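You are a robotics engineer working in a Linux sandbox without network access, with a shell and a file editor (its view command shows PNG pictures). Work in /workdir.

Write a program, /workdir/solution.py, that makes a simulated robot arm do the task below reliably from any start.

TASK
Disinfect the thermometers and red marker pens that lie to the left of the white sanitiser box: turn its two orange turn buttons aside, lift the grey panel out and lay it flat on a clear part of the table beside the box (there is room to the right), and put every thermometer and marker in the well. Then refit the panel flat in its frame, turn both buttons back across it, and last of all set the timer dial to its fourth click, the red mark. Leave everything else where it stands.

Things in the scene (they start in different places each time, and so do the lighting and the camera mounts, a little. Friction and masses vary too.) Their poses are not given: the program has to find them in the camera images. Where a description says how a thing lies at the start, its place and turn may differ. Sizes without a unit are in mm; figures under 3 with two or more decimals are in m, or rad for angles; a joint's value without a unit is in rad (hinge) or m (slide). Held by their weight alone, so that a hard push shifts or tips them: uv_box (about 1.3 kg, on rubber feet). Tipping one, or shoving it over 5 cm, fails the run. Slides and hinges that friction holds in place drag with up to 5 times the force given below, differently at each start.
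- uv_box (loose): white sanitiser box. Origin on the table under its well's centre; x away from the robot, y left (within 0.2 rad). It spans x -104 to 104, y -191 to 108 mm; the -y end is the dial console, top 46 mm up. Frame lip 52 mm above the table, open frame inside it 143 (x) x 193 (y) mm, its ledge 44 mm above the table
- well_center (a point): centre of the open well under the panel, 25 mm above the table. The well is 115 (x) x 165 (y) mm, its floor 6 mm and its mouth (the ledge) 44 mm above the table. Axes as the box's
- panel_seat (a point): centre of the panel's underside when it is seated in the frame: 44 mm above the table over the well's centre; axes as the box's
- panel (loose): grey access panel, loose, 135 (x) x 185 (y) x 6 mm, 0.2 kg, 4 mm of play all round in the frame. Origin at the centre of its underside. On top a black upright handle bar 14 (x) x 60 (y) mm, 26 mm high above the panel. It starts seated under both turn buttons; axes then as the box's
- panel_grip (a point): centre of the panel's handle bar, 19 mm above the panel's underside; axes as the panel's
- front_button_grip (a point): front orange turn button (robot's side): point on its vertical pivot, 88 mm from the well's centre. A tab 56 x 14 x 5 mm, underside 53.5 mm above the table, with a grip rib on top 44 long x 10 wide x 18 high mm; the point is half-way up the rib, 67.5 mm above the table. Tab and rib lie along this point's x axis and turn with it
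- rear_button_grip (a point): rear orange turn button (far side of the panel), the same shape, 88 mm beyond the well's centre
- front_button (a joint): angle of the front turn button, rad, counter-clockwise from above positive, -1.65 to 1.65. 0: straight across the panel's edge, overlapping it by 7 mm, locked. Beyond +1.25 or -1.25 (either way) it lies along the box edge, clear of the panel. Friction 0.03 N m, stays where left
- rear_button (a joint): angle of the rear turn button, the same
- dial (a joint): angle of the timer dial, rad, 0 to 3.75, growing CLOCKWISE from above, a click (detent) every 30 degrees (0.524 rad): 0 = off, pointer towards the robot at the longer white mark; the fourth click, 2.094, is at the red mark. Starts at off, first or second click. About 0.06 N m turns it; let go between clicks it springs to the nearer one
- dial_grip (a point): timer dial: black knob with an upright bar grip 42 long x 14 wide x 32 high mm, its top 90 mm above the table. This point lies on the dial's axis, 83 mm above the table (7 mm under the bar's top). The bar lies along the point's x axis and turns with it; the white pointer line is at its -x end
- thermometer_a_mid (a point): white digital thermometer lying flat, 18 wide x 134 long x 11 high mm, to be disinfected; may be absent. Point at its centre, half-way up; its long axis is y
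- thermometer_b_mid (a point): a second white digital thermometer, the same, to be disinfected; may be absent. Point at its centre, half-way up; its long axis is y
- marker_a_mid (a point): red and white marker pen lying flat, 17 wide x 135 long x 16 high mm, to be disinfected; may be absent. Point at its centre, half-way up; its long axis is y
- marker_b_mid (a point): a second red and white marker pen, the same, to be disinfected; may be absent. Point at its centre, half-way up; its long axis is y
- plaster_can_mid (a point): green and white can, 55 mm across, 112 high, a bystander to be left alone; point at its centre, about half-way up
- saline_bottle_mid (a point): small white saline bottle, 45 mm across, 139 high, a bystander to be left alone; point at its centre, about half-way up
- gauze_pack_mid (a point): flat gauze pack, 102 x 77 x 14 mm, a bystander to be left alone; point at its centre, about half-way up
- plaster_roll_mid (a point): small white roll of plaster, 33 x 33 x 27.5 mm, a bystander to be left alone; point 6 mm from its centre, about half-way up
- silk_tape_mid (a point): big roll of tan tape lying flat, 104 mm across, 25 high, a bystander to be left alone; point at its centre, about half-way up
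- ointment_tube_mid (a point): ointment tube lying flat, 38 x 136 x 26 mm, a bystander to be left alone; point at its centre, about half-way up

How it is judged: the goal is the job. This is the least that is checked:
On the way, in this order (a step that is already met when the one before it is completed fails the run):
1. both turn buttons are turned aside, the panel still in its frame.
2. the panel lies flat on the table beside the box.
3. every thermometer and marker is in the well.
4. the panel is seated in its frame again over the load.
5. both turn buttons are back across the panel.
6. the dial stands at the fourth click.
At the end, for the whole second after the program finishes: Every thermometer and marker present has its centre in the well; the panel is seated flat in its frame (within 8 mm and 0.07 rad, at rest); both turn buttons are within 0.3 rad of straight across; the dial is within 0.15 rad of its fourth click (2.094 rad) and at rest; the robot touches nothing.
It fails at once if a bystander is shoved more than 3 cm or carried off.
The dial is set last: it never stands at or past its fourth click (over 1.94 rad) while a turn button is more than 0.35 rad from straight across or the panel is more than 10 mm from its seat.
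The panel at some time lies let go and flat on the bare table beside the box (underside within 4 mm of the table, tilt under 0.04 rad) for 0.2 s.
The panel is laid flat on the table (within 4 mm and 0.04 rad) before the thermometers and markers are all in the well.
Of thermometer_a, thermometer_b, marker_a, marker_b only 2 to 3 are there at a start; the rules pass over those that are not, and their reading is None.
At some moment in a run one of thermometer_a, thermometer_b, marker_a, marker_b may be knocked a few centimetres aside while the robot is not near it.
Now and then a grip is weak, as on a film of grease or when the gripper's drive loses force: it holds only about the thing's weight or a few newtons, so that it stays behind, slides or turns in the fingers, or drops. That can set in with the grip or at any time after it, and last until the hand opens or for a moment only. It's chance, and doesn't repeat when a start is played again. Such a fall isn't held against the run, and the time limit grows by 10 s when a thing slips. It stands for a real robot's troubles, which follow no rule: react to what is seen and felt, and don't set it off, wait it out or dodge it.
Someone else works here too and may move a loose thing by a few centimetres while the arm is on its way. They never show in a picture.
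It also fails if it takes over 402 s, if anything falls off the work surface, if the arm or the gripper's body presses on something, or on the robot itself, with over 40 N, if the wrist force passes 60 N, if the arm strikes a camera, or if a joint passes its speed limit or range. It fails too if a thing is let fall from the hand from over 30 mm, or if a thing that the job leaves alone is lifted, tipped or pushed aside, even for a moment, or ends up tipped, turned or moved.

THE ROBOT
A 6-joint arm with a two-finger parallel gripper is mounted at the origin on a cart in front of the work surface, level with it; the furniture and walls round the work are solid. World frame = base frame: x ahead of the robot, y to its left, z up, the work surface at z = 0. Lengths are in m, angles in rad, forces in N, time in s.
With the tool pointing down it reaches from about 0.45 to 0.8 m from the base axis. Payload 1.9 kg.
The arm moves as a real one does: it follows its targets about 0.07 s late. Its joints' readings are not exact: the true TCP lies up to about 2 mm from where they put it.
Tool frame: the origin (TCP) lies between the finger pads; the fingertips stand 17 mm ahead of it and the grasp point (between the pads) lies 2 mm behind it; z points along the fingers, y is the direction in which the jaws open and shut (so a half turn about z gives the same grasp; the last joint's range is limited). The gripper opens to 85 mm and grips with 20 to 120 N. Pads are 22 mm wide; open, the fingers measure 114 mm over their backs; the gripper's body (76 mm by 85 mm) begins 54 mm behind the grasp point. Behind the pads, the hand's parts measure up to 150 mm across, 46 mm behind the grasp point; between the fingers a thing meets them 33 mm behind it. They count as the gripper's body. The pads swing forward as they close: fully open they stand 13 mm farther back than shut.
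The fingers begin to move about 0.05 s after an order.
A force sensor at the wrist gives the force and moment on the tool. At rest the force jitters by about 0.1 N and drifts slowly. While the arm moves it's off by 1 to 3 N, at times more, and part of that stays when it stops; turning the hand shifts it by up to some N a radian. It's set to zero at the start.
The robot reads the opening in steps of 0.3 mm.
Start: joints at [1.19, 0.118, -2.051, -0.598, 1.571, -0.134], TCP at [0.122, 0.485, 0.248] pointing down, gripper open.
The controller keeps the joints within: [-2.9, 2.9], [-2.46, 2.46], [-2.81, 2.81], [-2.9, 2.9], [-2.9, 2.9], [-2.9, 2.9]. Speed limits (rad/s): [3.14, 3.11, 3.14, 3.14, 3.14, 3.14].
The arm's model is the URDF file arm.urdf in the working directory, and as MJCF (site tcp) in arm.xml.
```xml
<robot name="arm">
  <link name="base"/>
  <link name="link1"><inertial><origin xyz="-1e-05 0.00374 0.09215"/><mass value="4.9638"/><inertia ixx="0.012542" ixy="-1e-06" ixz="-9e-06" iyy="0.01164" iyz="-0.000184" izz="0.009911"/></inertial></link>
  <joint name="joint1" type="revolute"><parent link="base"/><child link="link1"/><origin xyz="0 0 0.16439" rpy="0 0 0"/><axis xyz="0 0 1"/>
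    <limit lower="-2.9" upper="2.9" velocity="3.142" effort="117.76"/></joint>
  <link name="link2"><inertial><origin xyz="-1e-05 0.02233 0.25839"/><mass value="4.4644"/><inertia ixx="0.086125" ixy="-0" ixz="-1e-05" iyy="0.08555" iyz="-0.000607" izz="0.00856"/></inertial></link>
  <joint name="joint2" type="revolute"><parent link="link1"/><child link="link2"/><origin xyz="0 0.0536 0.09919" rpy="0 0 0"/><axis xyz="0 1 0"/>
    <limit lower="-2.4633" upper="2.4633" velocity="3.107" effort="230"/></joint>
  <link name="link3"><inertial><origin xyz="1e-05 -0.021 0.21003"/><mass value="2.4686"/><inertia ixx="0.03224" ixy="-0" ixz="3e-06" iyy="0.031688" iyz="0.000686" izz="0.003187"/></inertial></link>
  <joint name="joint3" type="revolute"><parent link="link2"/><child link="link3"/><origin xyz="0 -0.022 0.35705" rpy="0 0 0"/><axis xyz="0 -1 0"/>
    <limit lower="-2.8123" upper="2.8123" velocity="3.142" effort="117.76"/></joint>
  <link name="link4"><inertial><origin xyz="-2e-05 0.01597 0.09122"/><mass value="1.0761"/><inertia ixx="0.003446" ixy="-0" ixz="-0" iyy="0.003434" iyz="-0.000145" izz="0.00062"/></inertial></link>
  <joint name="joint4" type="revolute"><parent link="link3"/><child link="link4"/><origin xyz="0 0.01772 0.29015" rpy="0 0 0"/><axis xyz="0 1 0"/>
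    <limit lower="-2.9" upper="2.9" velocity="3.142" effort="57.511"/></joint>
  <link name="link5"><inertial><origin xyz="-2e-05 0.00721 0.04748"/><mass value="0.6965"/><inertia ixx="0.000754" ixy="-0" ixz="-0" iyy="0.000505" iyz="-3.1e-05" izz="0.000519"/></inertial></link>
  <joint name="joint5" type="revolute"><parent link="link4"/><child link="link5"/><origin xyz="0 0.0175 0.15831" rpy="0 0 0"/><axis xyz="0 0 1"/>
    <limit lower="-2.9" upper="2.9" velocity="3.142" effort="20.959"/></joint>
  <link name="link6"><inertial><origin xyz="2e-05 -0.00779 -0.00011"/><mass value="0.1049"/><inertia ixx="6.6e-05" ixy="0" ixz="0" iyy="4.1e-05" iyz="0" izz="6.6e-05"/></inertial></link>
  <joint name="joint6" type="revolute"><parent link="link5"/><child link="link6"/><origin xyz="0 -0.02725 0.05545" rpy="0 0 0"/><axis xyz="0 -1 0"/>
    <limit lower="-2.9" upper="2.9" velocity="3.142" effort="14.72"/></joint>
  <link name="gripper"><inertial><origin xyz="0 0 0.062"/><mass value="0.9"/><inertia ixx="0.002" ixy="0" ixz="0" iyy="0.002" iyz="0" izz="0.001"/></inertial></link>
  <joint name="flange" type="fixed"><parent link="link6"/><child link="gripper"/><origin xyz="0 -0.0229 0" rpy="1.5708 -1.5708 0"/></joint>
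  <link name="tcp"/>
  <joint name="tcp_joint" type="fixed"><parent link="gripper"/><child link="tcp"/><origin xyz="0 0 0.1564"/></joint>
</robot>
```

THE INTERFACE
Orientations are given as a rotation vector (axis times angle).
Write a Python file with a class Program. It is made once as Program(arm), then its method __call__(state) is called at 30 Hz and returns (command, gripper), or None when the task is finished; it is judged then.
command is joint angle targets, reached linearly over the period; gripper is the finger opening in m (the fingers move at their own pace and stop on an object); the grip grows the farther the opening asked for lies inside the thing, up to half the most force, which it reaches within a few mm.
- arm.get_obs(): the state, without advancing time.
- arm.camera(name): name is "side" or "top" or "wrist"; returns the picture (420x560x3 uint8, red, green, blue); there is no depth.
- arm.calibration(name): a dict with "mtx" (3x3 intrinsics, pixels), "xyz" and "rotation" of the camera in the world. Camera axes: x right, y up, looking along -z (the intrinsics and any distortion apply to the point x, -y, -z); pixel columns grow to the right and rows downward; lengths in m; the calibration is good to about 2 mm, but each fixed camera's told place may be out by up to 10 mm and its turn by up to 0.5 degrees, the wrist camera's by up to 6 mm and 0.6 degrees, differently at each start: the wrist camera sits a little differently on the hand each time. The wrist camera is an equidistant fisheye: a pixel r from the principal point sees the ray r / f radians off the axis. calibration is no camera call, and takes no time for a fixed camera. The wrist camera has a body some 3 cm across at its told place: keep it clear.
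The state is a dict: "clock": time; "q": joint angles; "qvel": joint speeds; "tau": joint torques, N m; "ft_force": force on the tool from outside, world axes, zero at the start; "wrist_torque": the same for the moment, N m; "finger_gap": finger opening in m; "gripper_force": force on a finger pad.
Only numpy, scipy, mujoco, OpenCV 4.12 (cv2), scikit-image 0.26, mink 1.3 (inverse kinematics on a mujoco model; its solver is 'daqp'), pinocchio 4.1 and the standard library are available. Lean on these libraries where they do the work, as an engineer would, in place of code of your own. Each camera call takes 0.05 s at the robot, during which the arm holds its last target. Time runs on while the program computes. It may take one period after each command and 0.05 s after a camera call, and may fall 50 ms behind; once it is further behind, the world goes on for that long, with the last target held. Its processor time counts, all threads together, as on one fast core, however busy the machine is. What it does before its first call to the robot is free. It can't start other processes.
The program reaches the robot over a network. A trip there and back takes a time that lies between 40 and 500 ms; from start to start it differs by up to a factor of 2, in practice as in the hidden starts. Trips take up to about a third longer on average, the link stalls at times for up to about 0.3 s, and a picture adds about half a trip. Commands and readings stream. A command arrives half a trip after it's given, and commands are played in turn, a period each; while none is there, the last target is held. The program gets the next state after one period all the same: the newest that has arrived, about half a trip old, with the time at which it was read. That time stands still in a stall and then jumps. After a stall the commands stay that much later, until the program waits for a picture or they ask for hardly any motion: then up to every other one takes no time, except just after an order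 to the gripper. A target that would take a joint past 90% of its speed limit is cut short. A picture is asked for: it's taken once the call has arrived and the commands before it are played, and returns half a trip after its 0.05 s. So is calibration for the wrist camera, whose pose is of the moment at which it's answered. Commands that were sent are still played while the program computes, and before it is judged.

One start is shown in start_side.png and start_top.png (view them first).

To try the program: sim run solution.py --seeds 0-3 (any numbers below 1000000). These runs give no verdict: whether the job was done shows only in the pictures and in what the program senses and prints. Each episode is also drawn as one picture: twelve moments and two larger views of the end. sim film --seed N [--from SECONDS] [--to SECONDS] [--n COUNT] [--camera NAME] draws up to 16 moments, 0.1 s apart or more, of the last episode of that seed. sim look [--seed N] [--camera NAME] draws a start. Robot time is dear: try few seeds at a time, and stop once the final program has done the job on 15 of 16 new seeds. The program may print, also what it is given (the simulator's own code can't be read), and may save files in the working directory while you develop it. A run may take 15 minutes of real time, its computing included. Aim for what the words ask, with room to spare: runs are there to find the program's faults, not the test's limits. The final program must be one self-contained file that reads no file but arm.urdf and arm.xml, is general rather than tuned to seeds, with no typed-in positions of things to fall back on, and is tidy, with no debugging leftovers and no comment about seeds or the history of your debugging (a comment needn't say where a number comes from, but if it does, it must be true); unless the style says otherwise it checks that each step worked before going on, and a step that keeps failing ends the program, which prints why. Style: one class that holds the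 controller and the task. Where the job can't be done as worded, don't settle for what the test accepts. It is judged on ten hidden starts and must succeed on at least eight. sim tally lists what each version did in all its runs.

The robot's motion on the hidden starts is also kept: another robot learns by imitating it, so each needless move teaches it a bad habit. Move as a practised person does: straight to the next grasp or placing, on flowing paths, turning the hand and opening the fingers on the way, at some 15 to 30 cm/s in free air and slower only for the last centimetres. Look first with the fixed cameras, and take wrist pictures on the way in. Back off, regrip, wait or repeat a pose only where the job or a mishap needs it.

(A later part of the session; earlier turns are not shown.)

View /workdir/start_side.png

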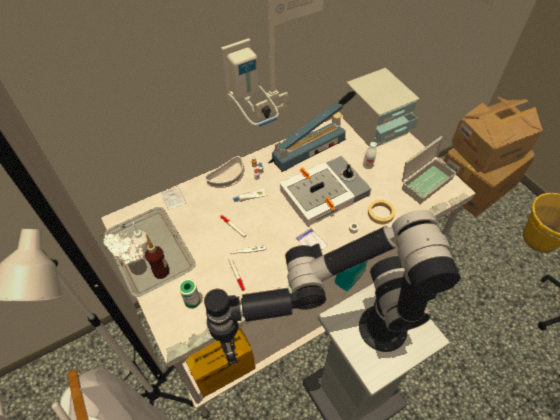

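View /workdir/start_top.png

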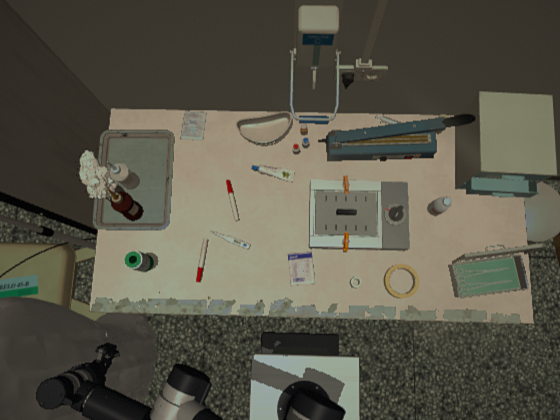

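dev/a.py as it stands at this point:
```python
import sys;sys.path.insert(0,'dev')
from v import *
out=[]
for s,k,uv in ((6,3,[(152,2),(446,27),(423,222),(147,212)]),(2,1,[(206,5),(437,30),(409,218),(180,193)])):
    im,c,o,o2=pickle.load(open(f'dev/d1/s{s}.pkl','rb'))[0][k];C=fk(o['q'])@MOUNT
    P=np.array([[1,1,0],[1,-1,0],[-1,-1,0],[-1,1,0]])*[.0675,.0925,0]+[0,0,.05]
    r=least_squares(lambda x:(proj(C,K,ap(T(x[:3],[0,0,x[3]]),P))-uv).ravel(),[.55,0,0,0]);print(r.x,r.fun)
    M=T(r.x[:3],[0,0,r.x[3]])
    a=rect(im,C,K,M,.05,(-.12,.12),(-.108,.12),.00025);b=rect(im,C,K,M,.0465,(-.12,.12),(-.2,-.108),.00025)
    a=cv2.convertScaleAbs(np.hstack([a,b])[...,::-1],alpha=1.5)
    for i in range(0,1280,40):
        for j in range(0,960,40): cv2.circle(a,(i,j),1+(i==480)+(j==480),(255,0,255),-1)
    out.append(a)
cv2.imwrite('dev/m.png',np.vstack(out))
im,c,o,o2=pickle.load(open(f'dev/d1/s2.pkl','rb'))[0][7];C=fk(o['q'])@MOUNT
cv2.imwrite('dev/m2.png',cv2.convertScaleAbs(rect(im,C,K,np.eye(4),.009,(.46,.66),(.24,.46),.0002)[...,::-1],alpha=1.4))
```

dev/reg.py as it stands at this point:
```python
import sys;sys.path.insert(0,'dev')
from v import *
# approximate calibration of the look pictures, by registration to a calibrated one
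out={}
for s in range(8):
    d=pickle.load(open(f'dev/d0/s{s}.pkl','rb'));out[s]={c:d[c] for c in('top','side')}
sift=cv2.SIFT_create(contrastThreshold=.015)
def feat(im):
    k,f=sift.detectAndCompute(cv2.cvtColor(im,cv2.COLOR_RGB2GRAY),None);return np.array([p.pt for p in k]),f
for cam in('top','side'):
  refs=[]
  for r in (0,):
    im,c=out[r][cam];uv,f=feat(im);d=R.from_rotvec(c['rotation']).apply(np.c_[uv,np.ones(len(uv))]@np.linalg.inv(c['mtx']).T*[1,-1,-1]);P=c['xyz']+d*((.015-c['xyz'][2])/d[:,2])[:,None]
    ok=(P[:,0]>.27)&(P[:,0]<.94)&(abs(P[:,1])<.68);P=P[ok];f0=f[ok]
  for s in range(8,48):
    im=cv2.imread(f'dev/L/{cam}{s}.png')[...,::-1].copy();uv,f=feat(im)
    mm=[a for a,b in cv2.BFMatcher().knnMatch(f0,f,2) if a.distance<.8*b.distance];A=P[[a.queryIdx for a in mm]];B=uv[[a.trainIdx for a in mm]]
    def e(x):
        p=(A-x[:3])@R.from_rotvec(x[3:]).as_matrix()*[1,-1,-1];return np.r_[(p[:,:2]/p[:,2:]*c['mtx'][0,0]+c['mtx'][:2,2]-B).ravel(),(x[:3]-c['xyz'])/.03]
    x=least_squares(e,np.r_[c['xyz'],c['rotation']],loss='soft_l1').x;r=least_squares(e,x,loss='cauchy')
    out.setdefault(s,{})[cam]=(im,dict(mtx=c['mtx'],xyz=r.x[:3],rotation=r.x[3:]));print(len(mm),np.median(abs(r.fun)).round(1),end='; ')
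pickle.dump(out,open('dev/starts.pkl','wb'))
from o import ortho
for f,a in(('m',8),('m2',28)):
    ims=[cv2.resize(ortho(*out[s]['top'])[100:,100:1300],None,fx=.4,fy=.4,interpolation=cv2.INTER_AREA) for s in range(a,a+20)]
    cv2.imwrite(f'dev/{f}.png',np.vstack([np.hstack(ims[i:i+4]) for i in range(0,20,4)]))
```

```bash
cd /workdir; cat > dev/p1.py <<'E'
"""Load the sanitiser box with the thermometers and markers, close it and set its timer.

The fixed cameras give the layout. A wrist picture on the way in to each grasp or placing
gives the exact pose and shows whether the step before it worked. Units are m, rad, N and s.
"""
import itertools
from collections import namedtuple

import cv2
import mink
import mujoco
import numpy as np
from scipy import ndimage
from scipy.optimize import least_squares

cv2.setNumThreads(1)

# The box and the panel, in their own frames.
FLOOR_Z, LEDGE_Z, CONSOLE_Z, LIP_Z, RIB_TOP, DIAL_TOP = 0.006, 0.044, 0.046, 0.052, 0.0765, 0.090
WELL_HALF = np.array([0.0575, 0.0825])
FRAME_HALF = np.array([0.0715, 0.0965])
LIP_HALF = np.array([0.104, 0.108])
BOX_MID, BOX_HALF = np.array([0.0, -0.0415]), np.array([0.104, 0.1495])
BUTTONS = {"front": np.array([-0.088, 0.0]), "rear": np.array([0.088, 0.0])}
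DIAL = np.array([0.0, -0.153])
CLICK = np.pi / 6
PANEL_HALF, PANEL_THICK = np.array([0.0675, 0.0925]), 0.006
RIB_WIDTH, BAR_WIDTH = 0.010, 0.014

# Things on the table.
ITEM_HALF, ITEM_WIDTH = 0.0675, 0.017
ITEM_HEIGHT = {"thermometer": 0.011, "marker": 0.016}
MARK_AHEAD = {"thermometer": 0.051, "marker": 0.045}   # centre to blue button or red cap
GRASP_AHEAD = {"thermometer": 0.010, "marker": 0.0}
BOTTLE_RADIUS, BOTTLE_TOP = 0.0225, 0.139
CAN_RADIUS, CAN_TOP = 0.0275, 0.112
WORK_AREA = (0.24, 0.86, -0.68, 0.60)                  # x and y limits of the searches

# How far a fit may plausibly move a pose: x, y, z, then turns about them.
FIXED = np.zeros(6)
STANDING = np.array([0.02, 0.02, 0.0005, 0.001, 0.001, 0.2])
LOOSE = np.array([0.02, 0.02, 0.02, 0.2, 0.2, 0.2])
MOUNT_PLAY = np.array([0.005, 0.005, 0.005, 0.003, 0.003, 0.003])

View = namedtuple("View", "rgb grey pose mtx fisheye")   # hidden pixels are NaN
Item = namedtuple("Item", "kind centre axis")            # axis points to the coloured end
Part = namedtuple("Part", "edges pose play")


# ---------------------------------------------------------------- geometry

def transform(xyz, rotvec=(0.0, 0.0, 0.0)):
    pose = np.eye(4)
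    pose[:3, :3] = cv2.Rodrigues(np.array(rotvec, float))[0]
    pose[:3, 3] = xyz
    return pose


def flat_pose(x, y, z, yaw):
    return transform((x, y, z), (0.0, 0.0, yaw))


def to_world(pose, points):
    return np.asarray(points) @ pose[:3, :3].T + pose[:3, 3]


def to_local(pose, points):
    return (np.asarray(points) - pose[:3, 3]) @ pose[:3, :3]


def yaw_of(pose):
    return np.arctan2(pose[1, 0], pose[0, 0])


def tilt_of(pose):
    return np.arccos(min(1.0, abs(pose[2, 2])))


def heading(angle):
    return np.stack([np.cos(angle), np.sin(angle), np.zeros_like(angle)], -1)


def half_turn_near(angle, near):
    """The angle, give or take half turns, that is closest to `near`."""
    return near + (angle - near + np.pi / 2) % np.pi - np.pi / 2


def lattice(xs, ys, zs):
    return np.array(list(itertools.product(xs, ys, zs)), float)


def turned(points, angles):
    """The points turned about z by each of the angles: (angles, points, 3)."""
    return (points[:, :1] * heading(angles)[:, None] + points * (0, 0, 1)
            + points[:, 1:2] * heading(angles + np.pi / 2)[:, None])


def block_distance(points, mid, half):
    """Signed distance from an axis-aligned rectangle or block."""
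    out = np.abs(points - mid) - half
    return np.linalg.norm(np.maximum(out, 0), axis=-1) + np.minimum(out.max(-1), 0)


def segment_distance(points, a, b):
    along = np.clip((points - a) @ (b - a) / max((b - a) @ (b - a), 1e-12), 0, 1)
    return np.linalg.norm(points - a - along[..., None] * (b - a), axis=-1)


def item_ends(item):
    return item.centre + np.outer((-ITEM_HALF, ITEM_HALF), item.axis)


def plane_grid(area, z, step):
    x, y = np.meshgrid(np.arange(area[0], area[1], step), np.arange(area[2], area[3], step),
                       indexing="ij")
    return np.stack([x, y, np.full_like(x, z)], -1)


# ---------------------------------------------------------------- pictures

def make_view(picture, pose, mtx, fisheye):
    """A picture scaled so that its bright parts, mostly table, are a neutral 1."""
    pixels = picture[::6, ::6].reshape(-1, 3)
    brightness = pixels.sum(1)
    white = np.median(pixels[brightness >= np.percentile(brightness, 75)], axis=0)
    rgb = (picture + np.float32(2)) / np.float32(white + 2)
    return View(rgb, np.sqrt(rgb @ np.float32([0.25, 0.25, 0.5])), pose, mtx, fisheye)


def project(view, points):
    p = to_local(view.pose, points) * (1, -1, -1)
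    if view.fisheye:
        radius = np.hypot(p[..., 0], p[..., 1]) + 1e-12
        scale = np.arctan2(radius, p[..., 2]) / radius
    else:
        scale = 1 / p[..., 2]
    return p[..., :2] * scale[..., None] * view.mtx.diagonal()[:2] + view.mtx[:2, 2]


def on_plane(view, pixels, z):
    """Where the pixels' rays meet the level plane at height z."""
    xy = (np.asarray(pixels, float) - view.mtx[:2, 2]) / view.mtx.diagonal()[:2]
    if view.fisheye:
        angle = np.linalg.norm(xy, axis=-1, keepdims=True) + 1e-12
        xy = xy * np.tan(angle) / angle
    rays = np.concatenate([xy * (1, -1), -np.ones_like(xy[..., :1])], -1) @ view.pose[:3, :3].T
    return view.pose[:3, 3] + rays * (z - view.pose[2, 3]) / rays[..., 2:]


def sample(view, channel, points):
    """Values of an image channel at a 2-D array of world points; NaN where they are hidden."""
    return cv2.remap(channel, project(view, points).astype(np.float32), None, cv2.INTER_LINEAR,
                     borderValue=(np.nan,) * 4)


def hide(view, solids, margin):
    """The view without what convex solids cover, widened by a margin in pixels."""
    mask = np.zeros(view.grey.shape, np.uint8)
    for corners in solids:
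        cv2.fillConvexPoly(mask, cv2.convexHull(np.int32(project(view, corners).round())), 1)
    mask = cv2.dilate(mask, np.ones((2 * margin + 1,) * 2, np.uint8)) > 0
    rgb, grey = view.rgb.copy(), view.grey.copy()
    rgb[mask] = grey[mask] = np.nan
    return view._replace(rgb=rgb, grey=grey)


def hand_solids(gap):
    """Corners of the hand's convex pieces in the tool frame, at a finger opening."""
    y = gap / 2
    finger = [lattice((-0.011, 0.011), (y, y + 0.007), (-0.022, 0.016)),
              lattice((-0.008, 0.008), (y, y + 0.013), (-0.022, 0.005)),
              lattice((-0.019, 0.019), (y + 0.002, y + 0.016), (-0.036, -0.022)),
              np.vstack([lattice((-0.015, 0.015), (y + 0.002, y + 0.033), (-0.028,)),
                         lattice((-0.015, 0.020), (0.008, 0.066 + gap / 12), (-0.072, -0.090))])]
    body = lattice((-0.038, 0.0, 0.038), (-0.035, 0.0, 0.035), (-0.066, -0.095))
    return finger + [piece * (1, -1, 1) for piece in finger] + [body]


def colour_mask(view, colour):
    hue, spread, saturation = {"orange": (25, 12, 0.5), "red": (357, 14, 0.42),
                               "green": (152, 22, 0.45)}[colour]
    h, s, v = cv2.split(cv2.cvtColor(cv2.patchNaNs(view.rgb.copy(), 0), cv2.COLOR_RGB2HSV))
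    off = np.abs(h - hue)
    return np.uint8((np.minimum(off, 360 - off) < spread) & (s > saturation) & (v > 0.2))


def blobs(mask, least):
    """Pixel coordinates of each connected region of at least so many pixels."""
    _, labels, stats, _ = cv2.connectedComponentsWithStats(mask)
    return [np.argwhere(labels[y:y + h, x:x + w] == i)[:, ::-1] + (x, y)
            for i, (x, y, w, h, area) in enumerate(stats) if i and area >= least]


def bar_shape(points):
    """Centre, direction, length and width of the rectangle that matches a patch of points."""
    spread, axes = np.linalg.eigh(np.cov(points[:, :2].T))
    width, length = np.sqrt(12 * np.abs(spread))
    return points.mean(0), np.arctan2(axes[1, 1], axes[0, 1]), length, width


# ---------------------------------------------------------------- edge models
# An edge model is an array of (point, direction to the brighter side) pairs.

def rim(mid, half, z, step):
    """Edges round a level rectangle that is darker than its surroundings."""
    edges = []
    for axis, side in itertools.product((0, 1), (-1, 1)):
        normal, along = side * np.eye(3)[axis], np.eye(3)[1 - axis]
        count = max(1, round(2 * half[1 - axis] / step))
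        for s in (2 * np.arange(count) + 1) / count - 1:
            edges.append(((*mid, z) + normal * half[axis] + along * s * half[1 - axis], normal))
    return np.array(edges)


def inverted(edges):
    return edges * [[1], [-1]]


def facing(edges, eye):
    return np.sum((eye - edges[:, 0]) * edges[:, 1], -1)


def panel_edges():
    slots = [rim((x, y), (0.008, 0.002), PANEL_THICK, 0.005)
             for x in (-0.045, 0.045) for y in 0.03 * np.arange(-2, 3)]
    return np.vstack(slots + [rim((0, 0), PANEL_HALF - 0.0005, PANEL_THICK, 0.014)])


def box_edges(eye):
    """The box's edges as seen from a point in its frame. Walls are darker than tops."""
    lip = rim((0, 0), LIP_HALF - 0.0005, LIP_Z, 0.01)
    frame = rim((0, 0), FRAME_HALF + 0.0005, LIP_Z, 0.008)
    console = rim(BOX_MID, BOX_HALF - 0.0015, CONSOLE_Z, 0.008)
    console = console[console[:, 0, 1] < -0.115]
    ticks = [turned(inverted(rim((-0.031, 0), (0.003, 0.001), 0.048, 0.003)).reshape(-1, 3),
                    np.array([-click * CLICK])).reshape(-1, 2, 3) + [(*DIAL, 0), (0, 0, 0)]
             for click in (1, 2, 3, 5, 6)]
    return np.vstack([inverted(lip), frame[facing(frame, eye) < -0.02],
                      console[facing(console, eye) < 0],
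                      inverted(console[facing(console, eye) > 0.015]), *ticks])


def fingertip_edges(gap):
    """Outline of the fingertips as the wrist camera sees it, in the tool frame."""
    y = gap / 2
    edges = [((0.011, y + dy, 0.0125), (1, 0, 0)) for dy in np.linspace(0.0015, 0.005, 8)]
    edges += [((0.011, y + 0.0065, z), (0, 1, 0)) for z in np.linspace(0.005, 0.011, 4)]
    edges += [((x, y, 0.0125), (0, -1, 0)) for x in np.linspace(-0.006, 0.009, 4)]
    return np.vstack([edges, np.array(edges) * (1, -1, 1)])


def search(view, edges, pose, reach, turns, step=0.002):
    """Slide and turn an edge model in its own plane to where the picture supports it best."""
    eye = to_local(pose, view.pose[:3, 3])
    level = np.median(edges[:, 0, 2])
    points, normals = turned(edges[:, 0], turns), turned(edges[:, 1], turns)
    points = eye + (points - eye) * (level - eye[2]) / (points[..., 2:] - eye[2])
    low, high = points.min((0, 1)) - reach - 2 * step, points.max((0, 1)) + reach + 3 * step
    grid = plane_grid((low[0], high[0], low[1], high[1]), level, step)
    flat = sample(view, view.grey, to_world(pose, grid))
    gx, gy = np.nan_to_num(np.gradient(flat))
    strength = np.hypot(gx, gy) + np.float32(0.015)
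    support = [cv2.blur(cv2.dilate(np.float32(np.maximum((gx * c + gy * s) / strength, 0) ** 2),
                                   np.ones((3, 3))), (3, 3))
               for c, s, _ in heading(np.arange(16) * np.pi / 8)]
    cells = np.int32(((points - low) / step).round())
    cells[..., 2] = (np.arctan2(normals[..., 1], normals[..., 0]) * 8 / np.pi).round() % 16
    n = round(reach / step)
    scores = np.array([sum(support[k][i - n:i + n + 1, j - n:j + n + 1] for i, j, k in model)
                       for model in cells.tolist()])
    k, i, j = np.unravel_index(scores.argmax(), scores.shape)
    return pose @ flat_pose((i - n) * step, (j - n) * step, 0, turns[k]), scores.max() / len(edges)


def match_edges(view, edges, pose, reach):
    """Model points, the picture's edges near them with their normals, and the number in sight."""
    offsets = np.linspace(-reach, reach, 25)
    points, normals = to_world(pose, edges[:, 0]), edges[:, 1] @ pose[:3, :3].T
    lines = points[:, None] + offsets[:, None] * normals[:, None]
    pixel = np.linalg.norm(points - view.pose[:3, 3], axis=1, keepdims=True) / view.mtx[0, 0]
    across = (normals * pixel)[:, None]
    rise = sample(view, view.grey, lines + across) - sample(view, view.grey, lines - across)
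    in_sight = np.isfinite(rise).all(1)
    rise = ndimage.gaussian_filter1d(np.nan_to_num(rise), 1.5)
    peak = (rise * (1 - 0.4 * (offsets / reach) ** 2)).argmax(1)
    rows = np.flatnonzero(in_sight & (rise.max(1) > 0.015) & (peak > 0) & (peak < 24))
    found = lines[rows, peak[rows]]
    pixels = project(view, found)
    along = project(view, found + 1e-4 * np.cross(pose[:3, 2], normals[rows])) - pixels
    along /= np.linalg.norm(along, axis=1, keepdims=True)
    return edges[rows, 0], pixels, along[:, ::-1] * (1, -1), in_sight.sum()


def fit(view, parts, camera_play=FIXED, reaches=(0.005, 0.003, 0.002)):
    """Refine the parts' poses, and perhaps the camera's, against the picture's edges.

    Returns the parts' poses, the camera's pose, and the share of each part's edges that agree.
    """
    play = np.array([part.play for part in parts] + [camera_play])
    free = play > 0

    def poses(x):
        shifts = np.zeros_like(play)
        shifts[free] = x * play[free]
        return [thing.pose @ transform(d[:3], d[3:]) for thing, d in zip([*parts, view], shifts)]

    def errors(x):
        *placed, camera = poses(x)
        seen = view._replace(pose=camera)
        return [np.sum((project(seen, to_world(pose, points)) - pixels) * normals, -1)
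                for pose, (points, pixels, normals, _) in zip(placed, matches)]

    x = np.zeros(free.sum())
    for reach in reaches:
        *placed, camera = poses(x)
        matches = [match_edges(view._replace(pose=camera), part.edges, pose, reach)
                   for part, pose in zip(parts, placed)]
        x = least_squares(lambda x: np.concatenate(errors(x) + [0.5 * x]), x, loss="cauchy",
                          f_scale=300 * reach, max_nfev=12, ftol=1e-3).x
    *placed, camera = poses(x)
    return placed, camera, [np.sum(np.abs(error) < 1.0) / max(match[3], 25)
                            for error, match in zip(errors(x), matches)]


# ---------------------------------------------------------------- finding things

def box_part(view, pose):
    return Part(box_edges(to_local(pose, view.pose[:3, 3])), pose, STANDING)


def find_box(view):
    """The box's pose in a fixed camera's picture, from its pair of orange buttons; or None."""
    spots = [on_plane(view, blob.mean(0), 0.066) for blob in blobs(colour_mask(view, "orange"), 20)]
    best, best_share = None, 0.3
    for front, rear in itertools.permutations(spots, 2):
        dx, dy, _ = rear - front
        if abs(np.hypot(dx, dy) - 0.176) < 0.015 and abs(np.arctan2(dy, dx)) < 0.45:
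            guess = flat_pose(*(front + rear)[:2] / 2, 0, np.arctan2(dy, dx))
            (pose,), _, (share,) = fit(view, [box_part(view, guess)], reaches=(0.007, 0.005))
            if share > best_share:
                best, best_share = flat_pose(*pose[:2, 3], 0, yaw_of(pose)), share
    return best


def peak_angle(angles, scores):
    """The middle of the highest peak of a score over a full turn."""
    scores = ndimage.gaussian_filter1d(scores, 3, mode="wrap")
    return angles[scores.argmax()], scores.max()


def seen_mean(values):
    """Row means over what is not hidden; 0 where little is in sight."""
    count = np.isfinite(values).sum(-1)
    return np.nansum(values, -1) / np.maximum(count, 1) * (count >= 0.3 * values.shape[-1])


def button_angle(view, box, name, expected):
    """A turn button's angle, or None when it cannot be seen."""
    ends = np.array([-1, -0.8, -0.6, 0.6, 0.8, 1])
    body = np.vstack([lattice(0.026 * ends, (-0.006, 0, 0.006), (0.057,)),
                      lattice(0.020 * ends, (-0.004, 0, 0.004), (RIB_TOP - 0.001,))])
    angles = np.radians(np.arange(360))
    points = to_world(box, turned(body, angles) + (*BUTTONS[name], 0))
    orange = np.where(np.isnan(view.grey), np.float32(np.nan), colour_mask(view, "orange"))
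    angle, score = peak_angle(angles, seen_mean(sample(view, orange, points)))
    return half_turn_near(angle, expected) if score > 0.55 else None


def dial_angle(view, box):
    """The dial's angle from its white pointer line, or None when it cannot be seen."""
    angles = np.radians(np.arange(-60, 300, 2))
    lines = [turned(lattice(np.linspace(-0.017, -0.005, 7), (y,), (DIAL_TOP,)), -angles)
             for y in (-0.0035, 0, 0.0035)]
    peaks = []
    for shift in lattice((-0.0012, 0, 0.0012), (-0.0012, 0, 0.0012), (0,)) + (*DIAL, 0):
        left, line, right = (sample(view, view.grey, to_world(box, p + shift)) for p in lines)
        peaks.append(peak_angle(angles, seen_mean(line - np.maximum(left, right))))
    angle, contrast = max(peaks, key=lambda peak: peak[1])
    return angle if contrast > 0.12 else None


def in_full_sight(view, blob):
    """Whether a blob touches neither the picture's border nor a hidden part."""
    around = (blob[:, None] + [(-2, 0), (2, 0), (0, -2), (0, 2)]).reshape(-1, 2)
    return (around.min() >= 0 and (around.max(0) < view.grey.shape[::-1]).all()
            and np.isfinite(view.grey[around[:, 1], around[:, 0]]).all())


def find_markers(view, floor):
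    """Markers: a red cap, with the straight sides of the barrel running on from one end."""
    items = []
    for blob in blobs(colour_mask(view, "red"), 150 if view.fisheye else 20):
        cap, direction, length, width = bar_shape(on_plane(view, blob, floor + 0.008))
        if not (0.033 < length < 0.062 and 0.007 < width < 0.022 and length > 2.2 * width
                and in_full_sight(view, blob)):
            continue
        doubt = np.linspace(-1, 1, 9) * (0.04 if view.fisheye else 0.12)
        angles = direction + np.concatenate([doubt, doubt + np.pi])
        strip = lattice(np.linspace(-0.082, -0.028, 16), np.linspace(-0.012, 0.012, 13), (0,))
        colours = sample(view, view.rgb, cap + turned(strip, angles)).reshape(-1, 16, 13, 3)
        steps = np.diff(np.log(colours), axis=2)
        steps = np.ma.median(np.ma.masked_invalid(steps), axis=1).filled(0)
        contrast = np.linalg.norm(steps, axis=-1)
        sides = np.sqrt(contrast[:, :5].max(1) * contrast[:, -5:].max(1))
        axis = heading(angles[sides.argmax()])
        if view.fisheye:
            # From close by the cap's taper shows which end is the free one.
            offsets = on_plane(view, blob, cap[2]) - cap
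            axis *= -np.sign(np.sum((offsets @ axis) * np.cross(offsets, axis)[:, 2] ** 2))
        items.append(Item("marker", cap - MARK_AHEAD["marker"] * axis, axis))
    return items


def find_thermometers(view, floor):
    """Thermometers: a small blue button on white, with a greenish display next to it."""
    red, green, blue = cv2.split(np.log(view.rgb))
    blueness, greenness = blue - red, 2 * green - red - blue
    display_cue = greenness - 0.3 * blue
    angles = np.radians(np.arange(360))
    along = np.linspace(-0.035, -0.017, 7)
    display = turned(lattice(along, (-0.0025, 0, 0.0025), (0,)), angles)
    sides = turned(lattice(along, (-0.006, 0.006), (0,)), angles)
    ends = turned(lattice((-0.052, -0.047, -0.042, -0.010), (-0.004, 0, 0.004), (0,)), angles)
    ring = 0.011 * heading(angles[::15])[None]
    items = []
    for blob in blobs(np.uint8((blueness > (0.45 if view.fisheye else 0.22)) & (blue > -1.3)),
                      15 if view.fisheye else 2):
        if len(blob) > (600 if view.fisheye else 40):
            continue
        u, v = blob.T
        weights = blueness[v, u]
        core = blob[weights > 0.6 * weights.max()]
        button = on_plane(view, np.average(blob, 0, weights ** 2), floor + 0.0105)
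        if (np.ptp(on_plane(view, core, button[2]), axis=0).max() > 0.016
                or np.mean(green[v, u] - red[v, u]) < 0.25 * weights.mean()
                or np.nan_to_num(sample(view, blueness, button + ring)).max() > 0.7 * weights.max()
                or seen_mean(sample(view, view.grey, button + ring))[0] < view.grey[v, u].min()
                or not in_full_sight(view, blob)):
            continue
        inside, beside, beyond = (sample(view, display_cue, button + p).mean(1)
                                  for p in (display, sides, ends))
        angle, contrast = peak_angle(angles, np.nan_to_num(inside - (beside + beyond) / 2))
        if contrast > (0.1 if view.fisheye else 0.05):
            centre = button - MARK_AHEAD["thermometer"] * heading(angle) - (0, 0, 0.005)
            items.append(Item("thermometer", centre, heading(angle)))
    return items


def find_items(view, floor=0.0):
    """Thermometers and markers within the arm's reach, taken to lie flat at a height."""
    return [item for item in find_thermometers(view, floor) + find_markers(view, floor)
            if item.centre[0] > WORK_AREA[0] and np.hypot(*item.centre[:2]) < 0.82]


def find_can(view):
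    """Position of the can, from the green ring of its lid; or None."""
    for blob in sorted(blobs(colour_mask(view, "green"), 60), key=len, reverse=True):
        points = on_plane(view, blob, CAN_TOP)[:, :2]
        centre, radius = cv2.minEnclosingCircle(np.float32(points * 1000))
        if 18 < radius < 36 and centre[0] > 1000 * WORK_AREA[0]:
            return np.array(centre) / 1000
    return None


def find_bottle(views, box):
    """Position, right of the box, at which the views best show the bottle's outline."""
    grid = plane_grid((0.36, 0.82, -0.58, box[1, 3] - 0.1), 0.0, 0.005)
    total = 1.0
    for view in views:
        away = grid - view.pose[:3, 3]
        bearing = np.arctan2(away[..., 1], away[..., 0])
        ahead, aside = heading(bearing), heading(bearing + np.pi / 2)
        gradient = cv2.merge([cv2.Sobel(view.grey, -1, *order) / 8 for order in ((1, 0), (0, 1))])

        def support(radius, z, angle):
            normal = np.cos(angle) * ahead + np.sin(angle) * aside
            points = grid + radius * normal + (0, 0, z)
            slope = np.nan_to_num(sample(view, gradient, points))
            across = (normal @ view.pose[:3, :2]) * (1, -1)
            return (np.einsum("ijk,ijk->ij", slope, across) ** 2
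                    / (np.einsum("ijk,ijk->ij", slope, slope) + 0.012 ** 2))

        flanks = [sum(support(radius, z, side * np.pi / 2) for radius, z in
                      ((0.021, 0.015), (0.021, 0.05), (0.021, 0.085), (0.012, 0.135))) / 4
                  for side in (-1, 1)]
        foot = sum(support(0.021, 0.003, np.pi + angle) for angle in (-0.8, 0, 0.8)) / 3
        cap = sum(support(0.012, BOTTLE_TOP, angle) for angle in (-0.8, 0, 0.8)) / 3
        outline = np.prod([piece + 0.2 for piece in (*flanks, foot, cap)], axis=0)
        total = total * ndimage.maximum_filter(outline, 1 if view is views[0] else 3)
    total[block_distance(to_local(box, grid)[..., :2], BOX_MID, BOX_HALF) < 0.015] = 0
    return grid[np.unravel_index(total.argmax(), total.shape)][:2]


def outline_maps(view, grid):
    """Where a view shows an edge on the table plane, for each of eight directions."""
    gx, gy = np.nan_to_num(np.gradient(cv2.GaussianBlur(sample(view, view.grey, grid), (3, 3), 0)))
    strength = np.hypot(gx, gy)
    return np.array([(gx * c + gy * s > 0.85 * strength) * strength
                     for c, s, _ in heading(np.arange(8) * np.pi / 4)])


def find_clear_spot(top, side, box, bottle):
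    """A pose for the panel on bare table right of the box, and the room left round it."""
    step = 0.004
    grid = plane_grid((*WORK_AREA[:3], box[1, 3]), 0.0, step)
    from_top, from_side = outline_maps(top, grid) > 0.011, outline_maps(side, grid) > 0.007
    # An edge that both cameras put at the same place lies in the table plane, as a shadow's does.
    raised = (from_top & ~ndimage.maximum_filter(from_side, (1, 5, 5))).any(0)
    labels, _ = ndimage.label(raised, np.ones((3, 3)))
    raised &= np.bincount(labels.ravel())[labels] >= 6
    colours = np.nan_to_num(sample(top, top.rgb, grid))
    unlike_table = (np.ptp(colours, axis=-1) > 0.25 * colours.max(-1)) | (colours.max(-1) < 0.3)
    from_box = block_distance(to_local(box, grid)[..., :2], BOX_MID, BOX_HALF)
    solid = raised | ndimage.binary_opening(unlike_table, np.ones((2, 2))) | (from_box < 0)
    solid |= np.linalg.norm(grid[..., :2] - bottle, axis=-1) < BOTTLE_RADIUS + 0.008
    distances = [np.float32(ndimage.distance_transform_edt(~mask) * step)
                 for mask in (solid, solid | from_top.any(0))]
    best = (-np.inf, None, 0.0)
    size = np.ones(2 * np.int32((PANEL_HALF / step).round()) + 1, np.uint8)
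    for turn in (0.0, -0.2, 0.2, -0.45, 0.45, 0.8, 1.2, np.pi / 2):
        frame = flat_pose(*grid.mean((0, 1)), yaw_of(box) + turn)
        centres = to_world(frame, plane_grid((-0.4, 0.4, -0.4, 0.4), 0.0, step))
        cells = np.float32((centres - grid[0, 0]) / step)[..., 1::-1].copy()
        room, unshaded = (cv2.erode(cv2.remap(distance, cells, None, cv2.INTER_LINEAR), size,
                                    borderValue=0) for distance in distances)
        reach = np.hypot(centres[..., 0], centres[..., 1])
        way = np.hypot(centres[..., 0] - box[0, 3], centres[..., 1] - box[1, 3])
        score = (np.minimum(room, 0.03) + 0.5 * np.minimum(unshaded, 0.02)
                 - 0.06 * way - 0.006 * abs(turn))
        score[(reach < 0.47) | (reach > 0.79) | (room < 0.004)] = -np.inf
        cell = np.unravel_index(score.argmax(), score.shape)
        if score[cell] > best[0]:
            best = (score[cell], flat_pose(*centres[cell], yaw_of(frame)), room[cell])
    return best[1:]


def aligned(view, seen, true):
    """The view with its camera moved so that a thing seen at one pose lies at the true one."""
    return view._replace(pose=transform(true[:3, 3] - seen[:3, 3]) @ view.pose)
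E
cat > dev/t1.py <<'E'
import sys,pickle,time;sys.path.insert(0,'dev')
from p1 import *
S=pickle.load(open('dev/starts.pkl','rb'));ims=[]
for s in sorted(S):
    t=[time.process_time()]
    top,side=[make_view(S[s][c][0],transform(S[s][c][1]['xyz'],S[s][c][1]['rotation']),S[s][c][1]['mtx'],False) for c in('top','side')]
    box=find_box(top);b2=find_box(side);t.append(time.process_time())
    if b2 is not None: side=aligned(side,b2,box)
    items=find_items(top);can=find_can(top);t.append(time.process_time());bo=find_bottle([top,side],box);t.append(time.process_time());spot,room=find_clear_spot(top,side,box,bo);t.append(time.process_time())
    print(s,b2 is not None,''.join(i.kind[0] for i in items),''.join(i.kind[0] for i in find_items(side)),can is not None,round(float(room),3),[np.round(button_angle(top,box,n,0) or 9,2).item() for n in BUTTONS],np.diff(t).round(2))
    g=plane_grid((.26,.86,-.62,.58),0,.002)[::-1,::-1];im=np.uint8(np.nan_to_num(sample(top,top.rgb,g)*190).clip(0,255))[...,::-1].copy()
    px=lambda p:(int((g[0,0,1]-p[1])/.002),int((g[0,0,0]-p[0])/.002))
    for i in items: a,b=item_ends(i);cv2.line(im,px(a),px(b),(255,0,0) if i.kind[0]=='t' else (0,160,0))
    cv2.circle(im,px(bo),11,(0,0,255))
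    if can is not None:cv2.circle(im,px(can),14,(0,0,255))
    for P,m,h in((spot,0,PANEL_HALF),(box,BOX_MID,BOX_HALF)):
        if P is not None: cv2.polylines(im,[np.array([px(to_world(P,[*(m+h*k),0])) for k in((1,1),(1,-1),(-1,-1),(-1,1))])],True,(255,0,255))
    cv2.putText(im,str(s),(5,20),0,.7,(0,255,255),2);ims.append(im)
for k in range(3):cv2.imwrite(f'dev/m{k}.png',np.vstack([np.hstack((ims+ims)[i:i+3]) for i in range(k*18,min(48,k*18+18),3)]))
E
OPENBLAS_NUM_THREADS=1 python3 dev/t1.py
```

View /workdir/dev/m1.png

```text
0 True ttttm ttt True 0.038 [0.17, -0.17] [0.04 0.03 0.02 0.05]
1 True ttmm tmm True 0.027 [-0.12, 0.1] [0.04 0.02 0.03 0.05]
2 True ttmmm ttmm True 0.017 [0.19, 0.12] [0.04 0.02 0.02 0.04]
3 True tttmm tttmm True 0.03 [0.03, -0.12] [0.03 0.02 0.03 0.05]
4 True tttttm ttm True 0.03 [0.16, 0.02] [0.03 0.02 0.03 0.05]
5 True ttttttm tttm True 0.03 [-0.05, 0.17] [0.03 0.02 0.03 0.05]
6 True tm ttm True 0.031 [0.09, 0.19] [0.03 0.01 0.03 0.05]
7 True tttttmm ttmm True 0.031 [-0.23, -0.05] [0.03 0.02 0.02 0.04]
8 True tttttm tm True 0.031 [0.05, 0.03] [0.03 0.02 0.02 0.04]
9 True tttttm tttm True 0.027 [0.05, 9] [0.03 0.02 0.03 0.05]
10 True tttm ttm True 0.028 [0.14, 0.14] [0.03 0.02 0.02 0.04]
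11 True ttm ttm True 0.029 [-0.19, -0.17] [0.03 0.02 0.03 0.05]
12 True tttttm tm True 0.03 [-0.12, 0.14] [0.03 0.02 0.03 0.05]
13 True ttttm ttttm True 0.027 [-0.05, -0.12] [0.04 0.02 0.03 0.05]
14 True tttttmm tmm True 0.017 [-0.14, -0.1] [0.03 0.02 0.02 0.04]
15 True tmm ttmm True 0.032 [9, -0.07] [0.04 0.01 0.02 0.04]
16 True ttttttm tttm True 0.031 [0.09, 0.14] [0.05 0.02 0.03 0.05]
17 True ttmm tttmm True 0.032 [0.12, -0.05] [0.04 0.02 0.03 0.05]
18 True tttttm ttttm True 0.032 [-0.07, -0.05] [0.03 0.02 0.03 0.04]
19 True tmm tm True 0.03 [-0.07, -0.03] [0.03 0.01 0.02 0.05]
20 True tmm ttmm True 0.03 [-0.17, -0.1] [0.03 0.02 0.03 0.05]
21 True tttttm ttm True 0.026 [-0.14, 0.02] [0.04 0.02 0.02 0.05]
22 True ttttttm tttm True 0.03 [9, 0.07] [0.04 0.02 0.03 0.05]
23 True ttttm ttttm True 0.033 [0.16, -0.05] [0.06 0.03 0.03 0.05]
24 True tmm tmm True 0.029 [9, 9] [0.06 0.02 0.03 0.05]
25 True tmm tmm True 0.013 [0.02, -0.09] [0.04 0.02 0.02 0.05]
26 True ttttm ttm True 0.028 [0.05, 0.16] [0.04 0.02 0.04 0.05]
27 True ttttttm tttm True 0.033 [0.09, 0.12] [0.04 0.02 0.03 0.05]
28 True ttttttmm tttmm True 0.03 [0.02, 0.19] [0.04 0.03 0.03 0.05]
29 True ttttt tt True 0.032 [-0.05, -0.12] [0.04 0.02 0.03 0.05]
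30 True ttm tttttm True 0.032 [-0.05, -0.03] [0.04 0.02 0.03 0.05]
31 True tttm tttm True 0.032 [-0.19, -0.05] [0.04 0.02 0.03 0.05]
32 True ttt tt True 0.023 [9, 0.19] [0.04 0.02 0.02 0.05]
33 True ttm tm True 0.034 [-0.03, -0.17] [0.03 0.01 0.03 0.05]
34 True ttmm tmm True 0.032 [-0.02, -0.03] [0.04 0.02 0.03 0.05]
35 True tttttmm ttm True 0.03 [0.03, -0.14] [0.03 0.02 0.03 0.05]
36 True ttmm tmm True 0.031 [9, 0.09] [0.03 0.02 0.04 0.06]
37 True ttttt tttm True 0.033 [9, -0.23] [0.04 0.02 0.02 0.04]
38 True ttttttm tttm True 0.03 [-0.16, -0.14] [0.04 0.02 0.03 0.05]
39 True ttttm tm True 0.032 [-0.14, 0.14] [0.04 0.02 0.02 0.05]
40 True tttttt ttt True 0.033 [-0.07, -0.16] [0.04 0.02 0.03 0.05]
41 True tm tm True 0.03 [0.07, -0.12] [0.04 0.02 0.03 0.05]
42 True ttttttm tttm True 0.031 [0.12, 9] [0.03 0.02 0.03 0.05]
43 True ttm tttm True 0.034 [0.09, -0.1] [0.04 0.03 0.02 0.05]
44 True ttttttm ttm True 0.0 [-0.09, -0.16] [0.04 0.03 0.02 0.05]
45 True ttt ttttt True 0.032 [-0.03, 0.14] [0.03 0.02 0.03 0.05]
46 True ttm tm True 0.025 [-0.17, -0.07] [0.04 0.02 0.02 0.05]
47 True ttttttmm tttmm True 0.027 [0.1, 0.02] [0.03 0.02 0.03 0.05]
```

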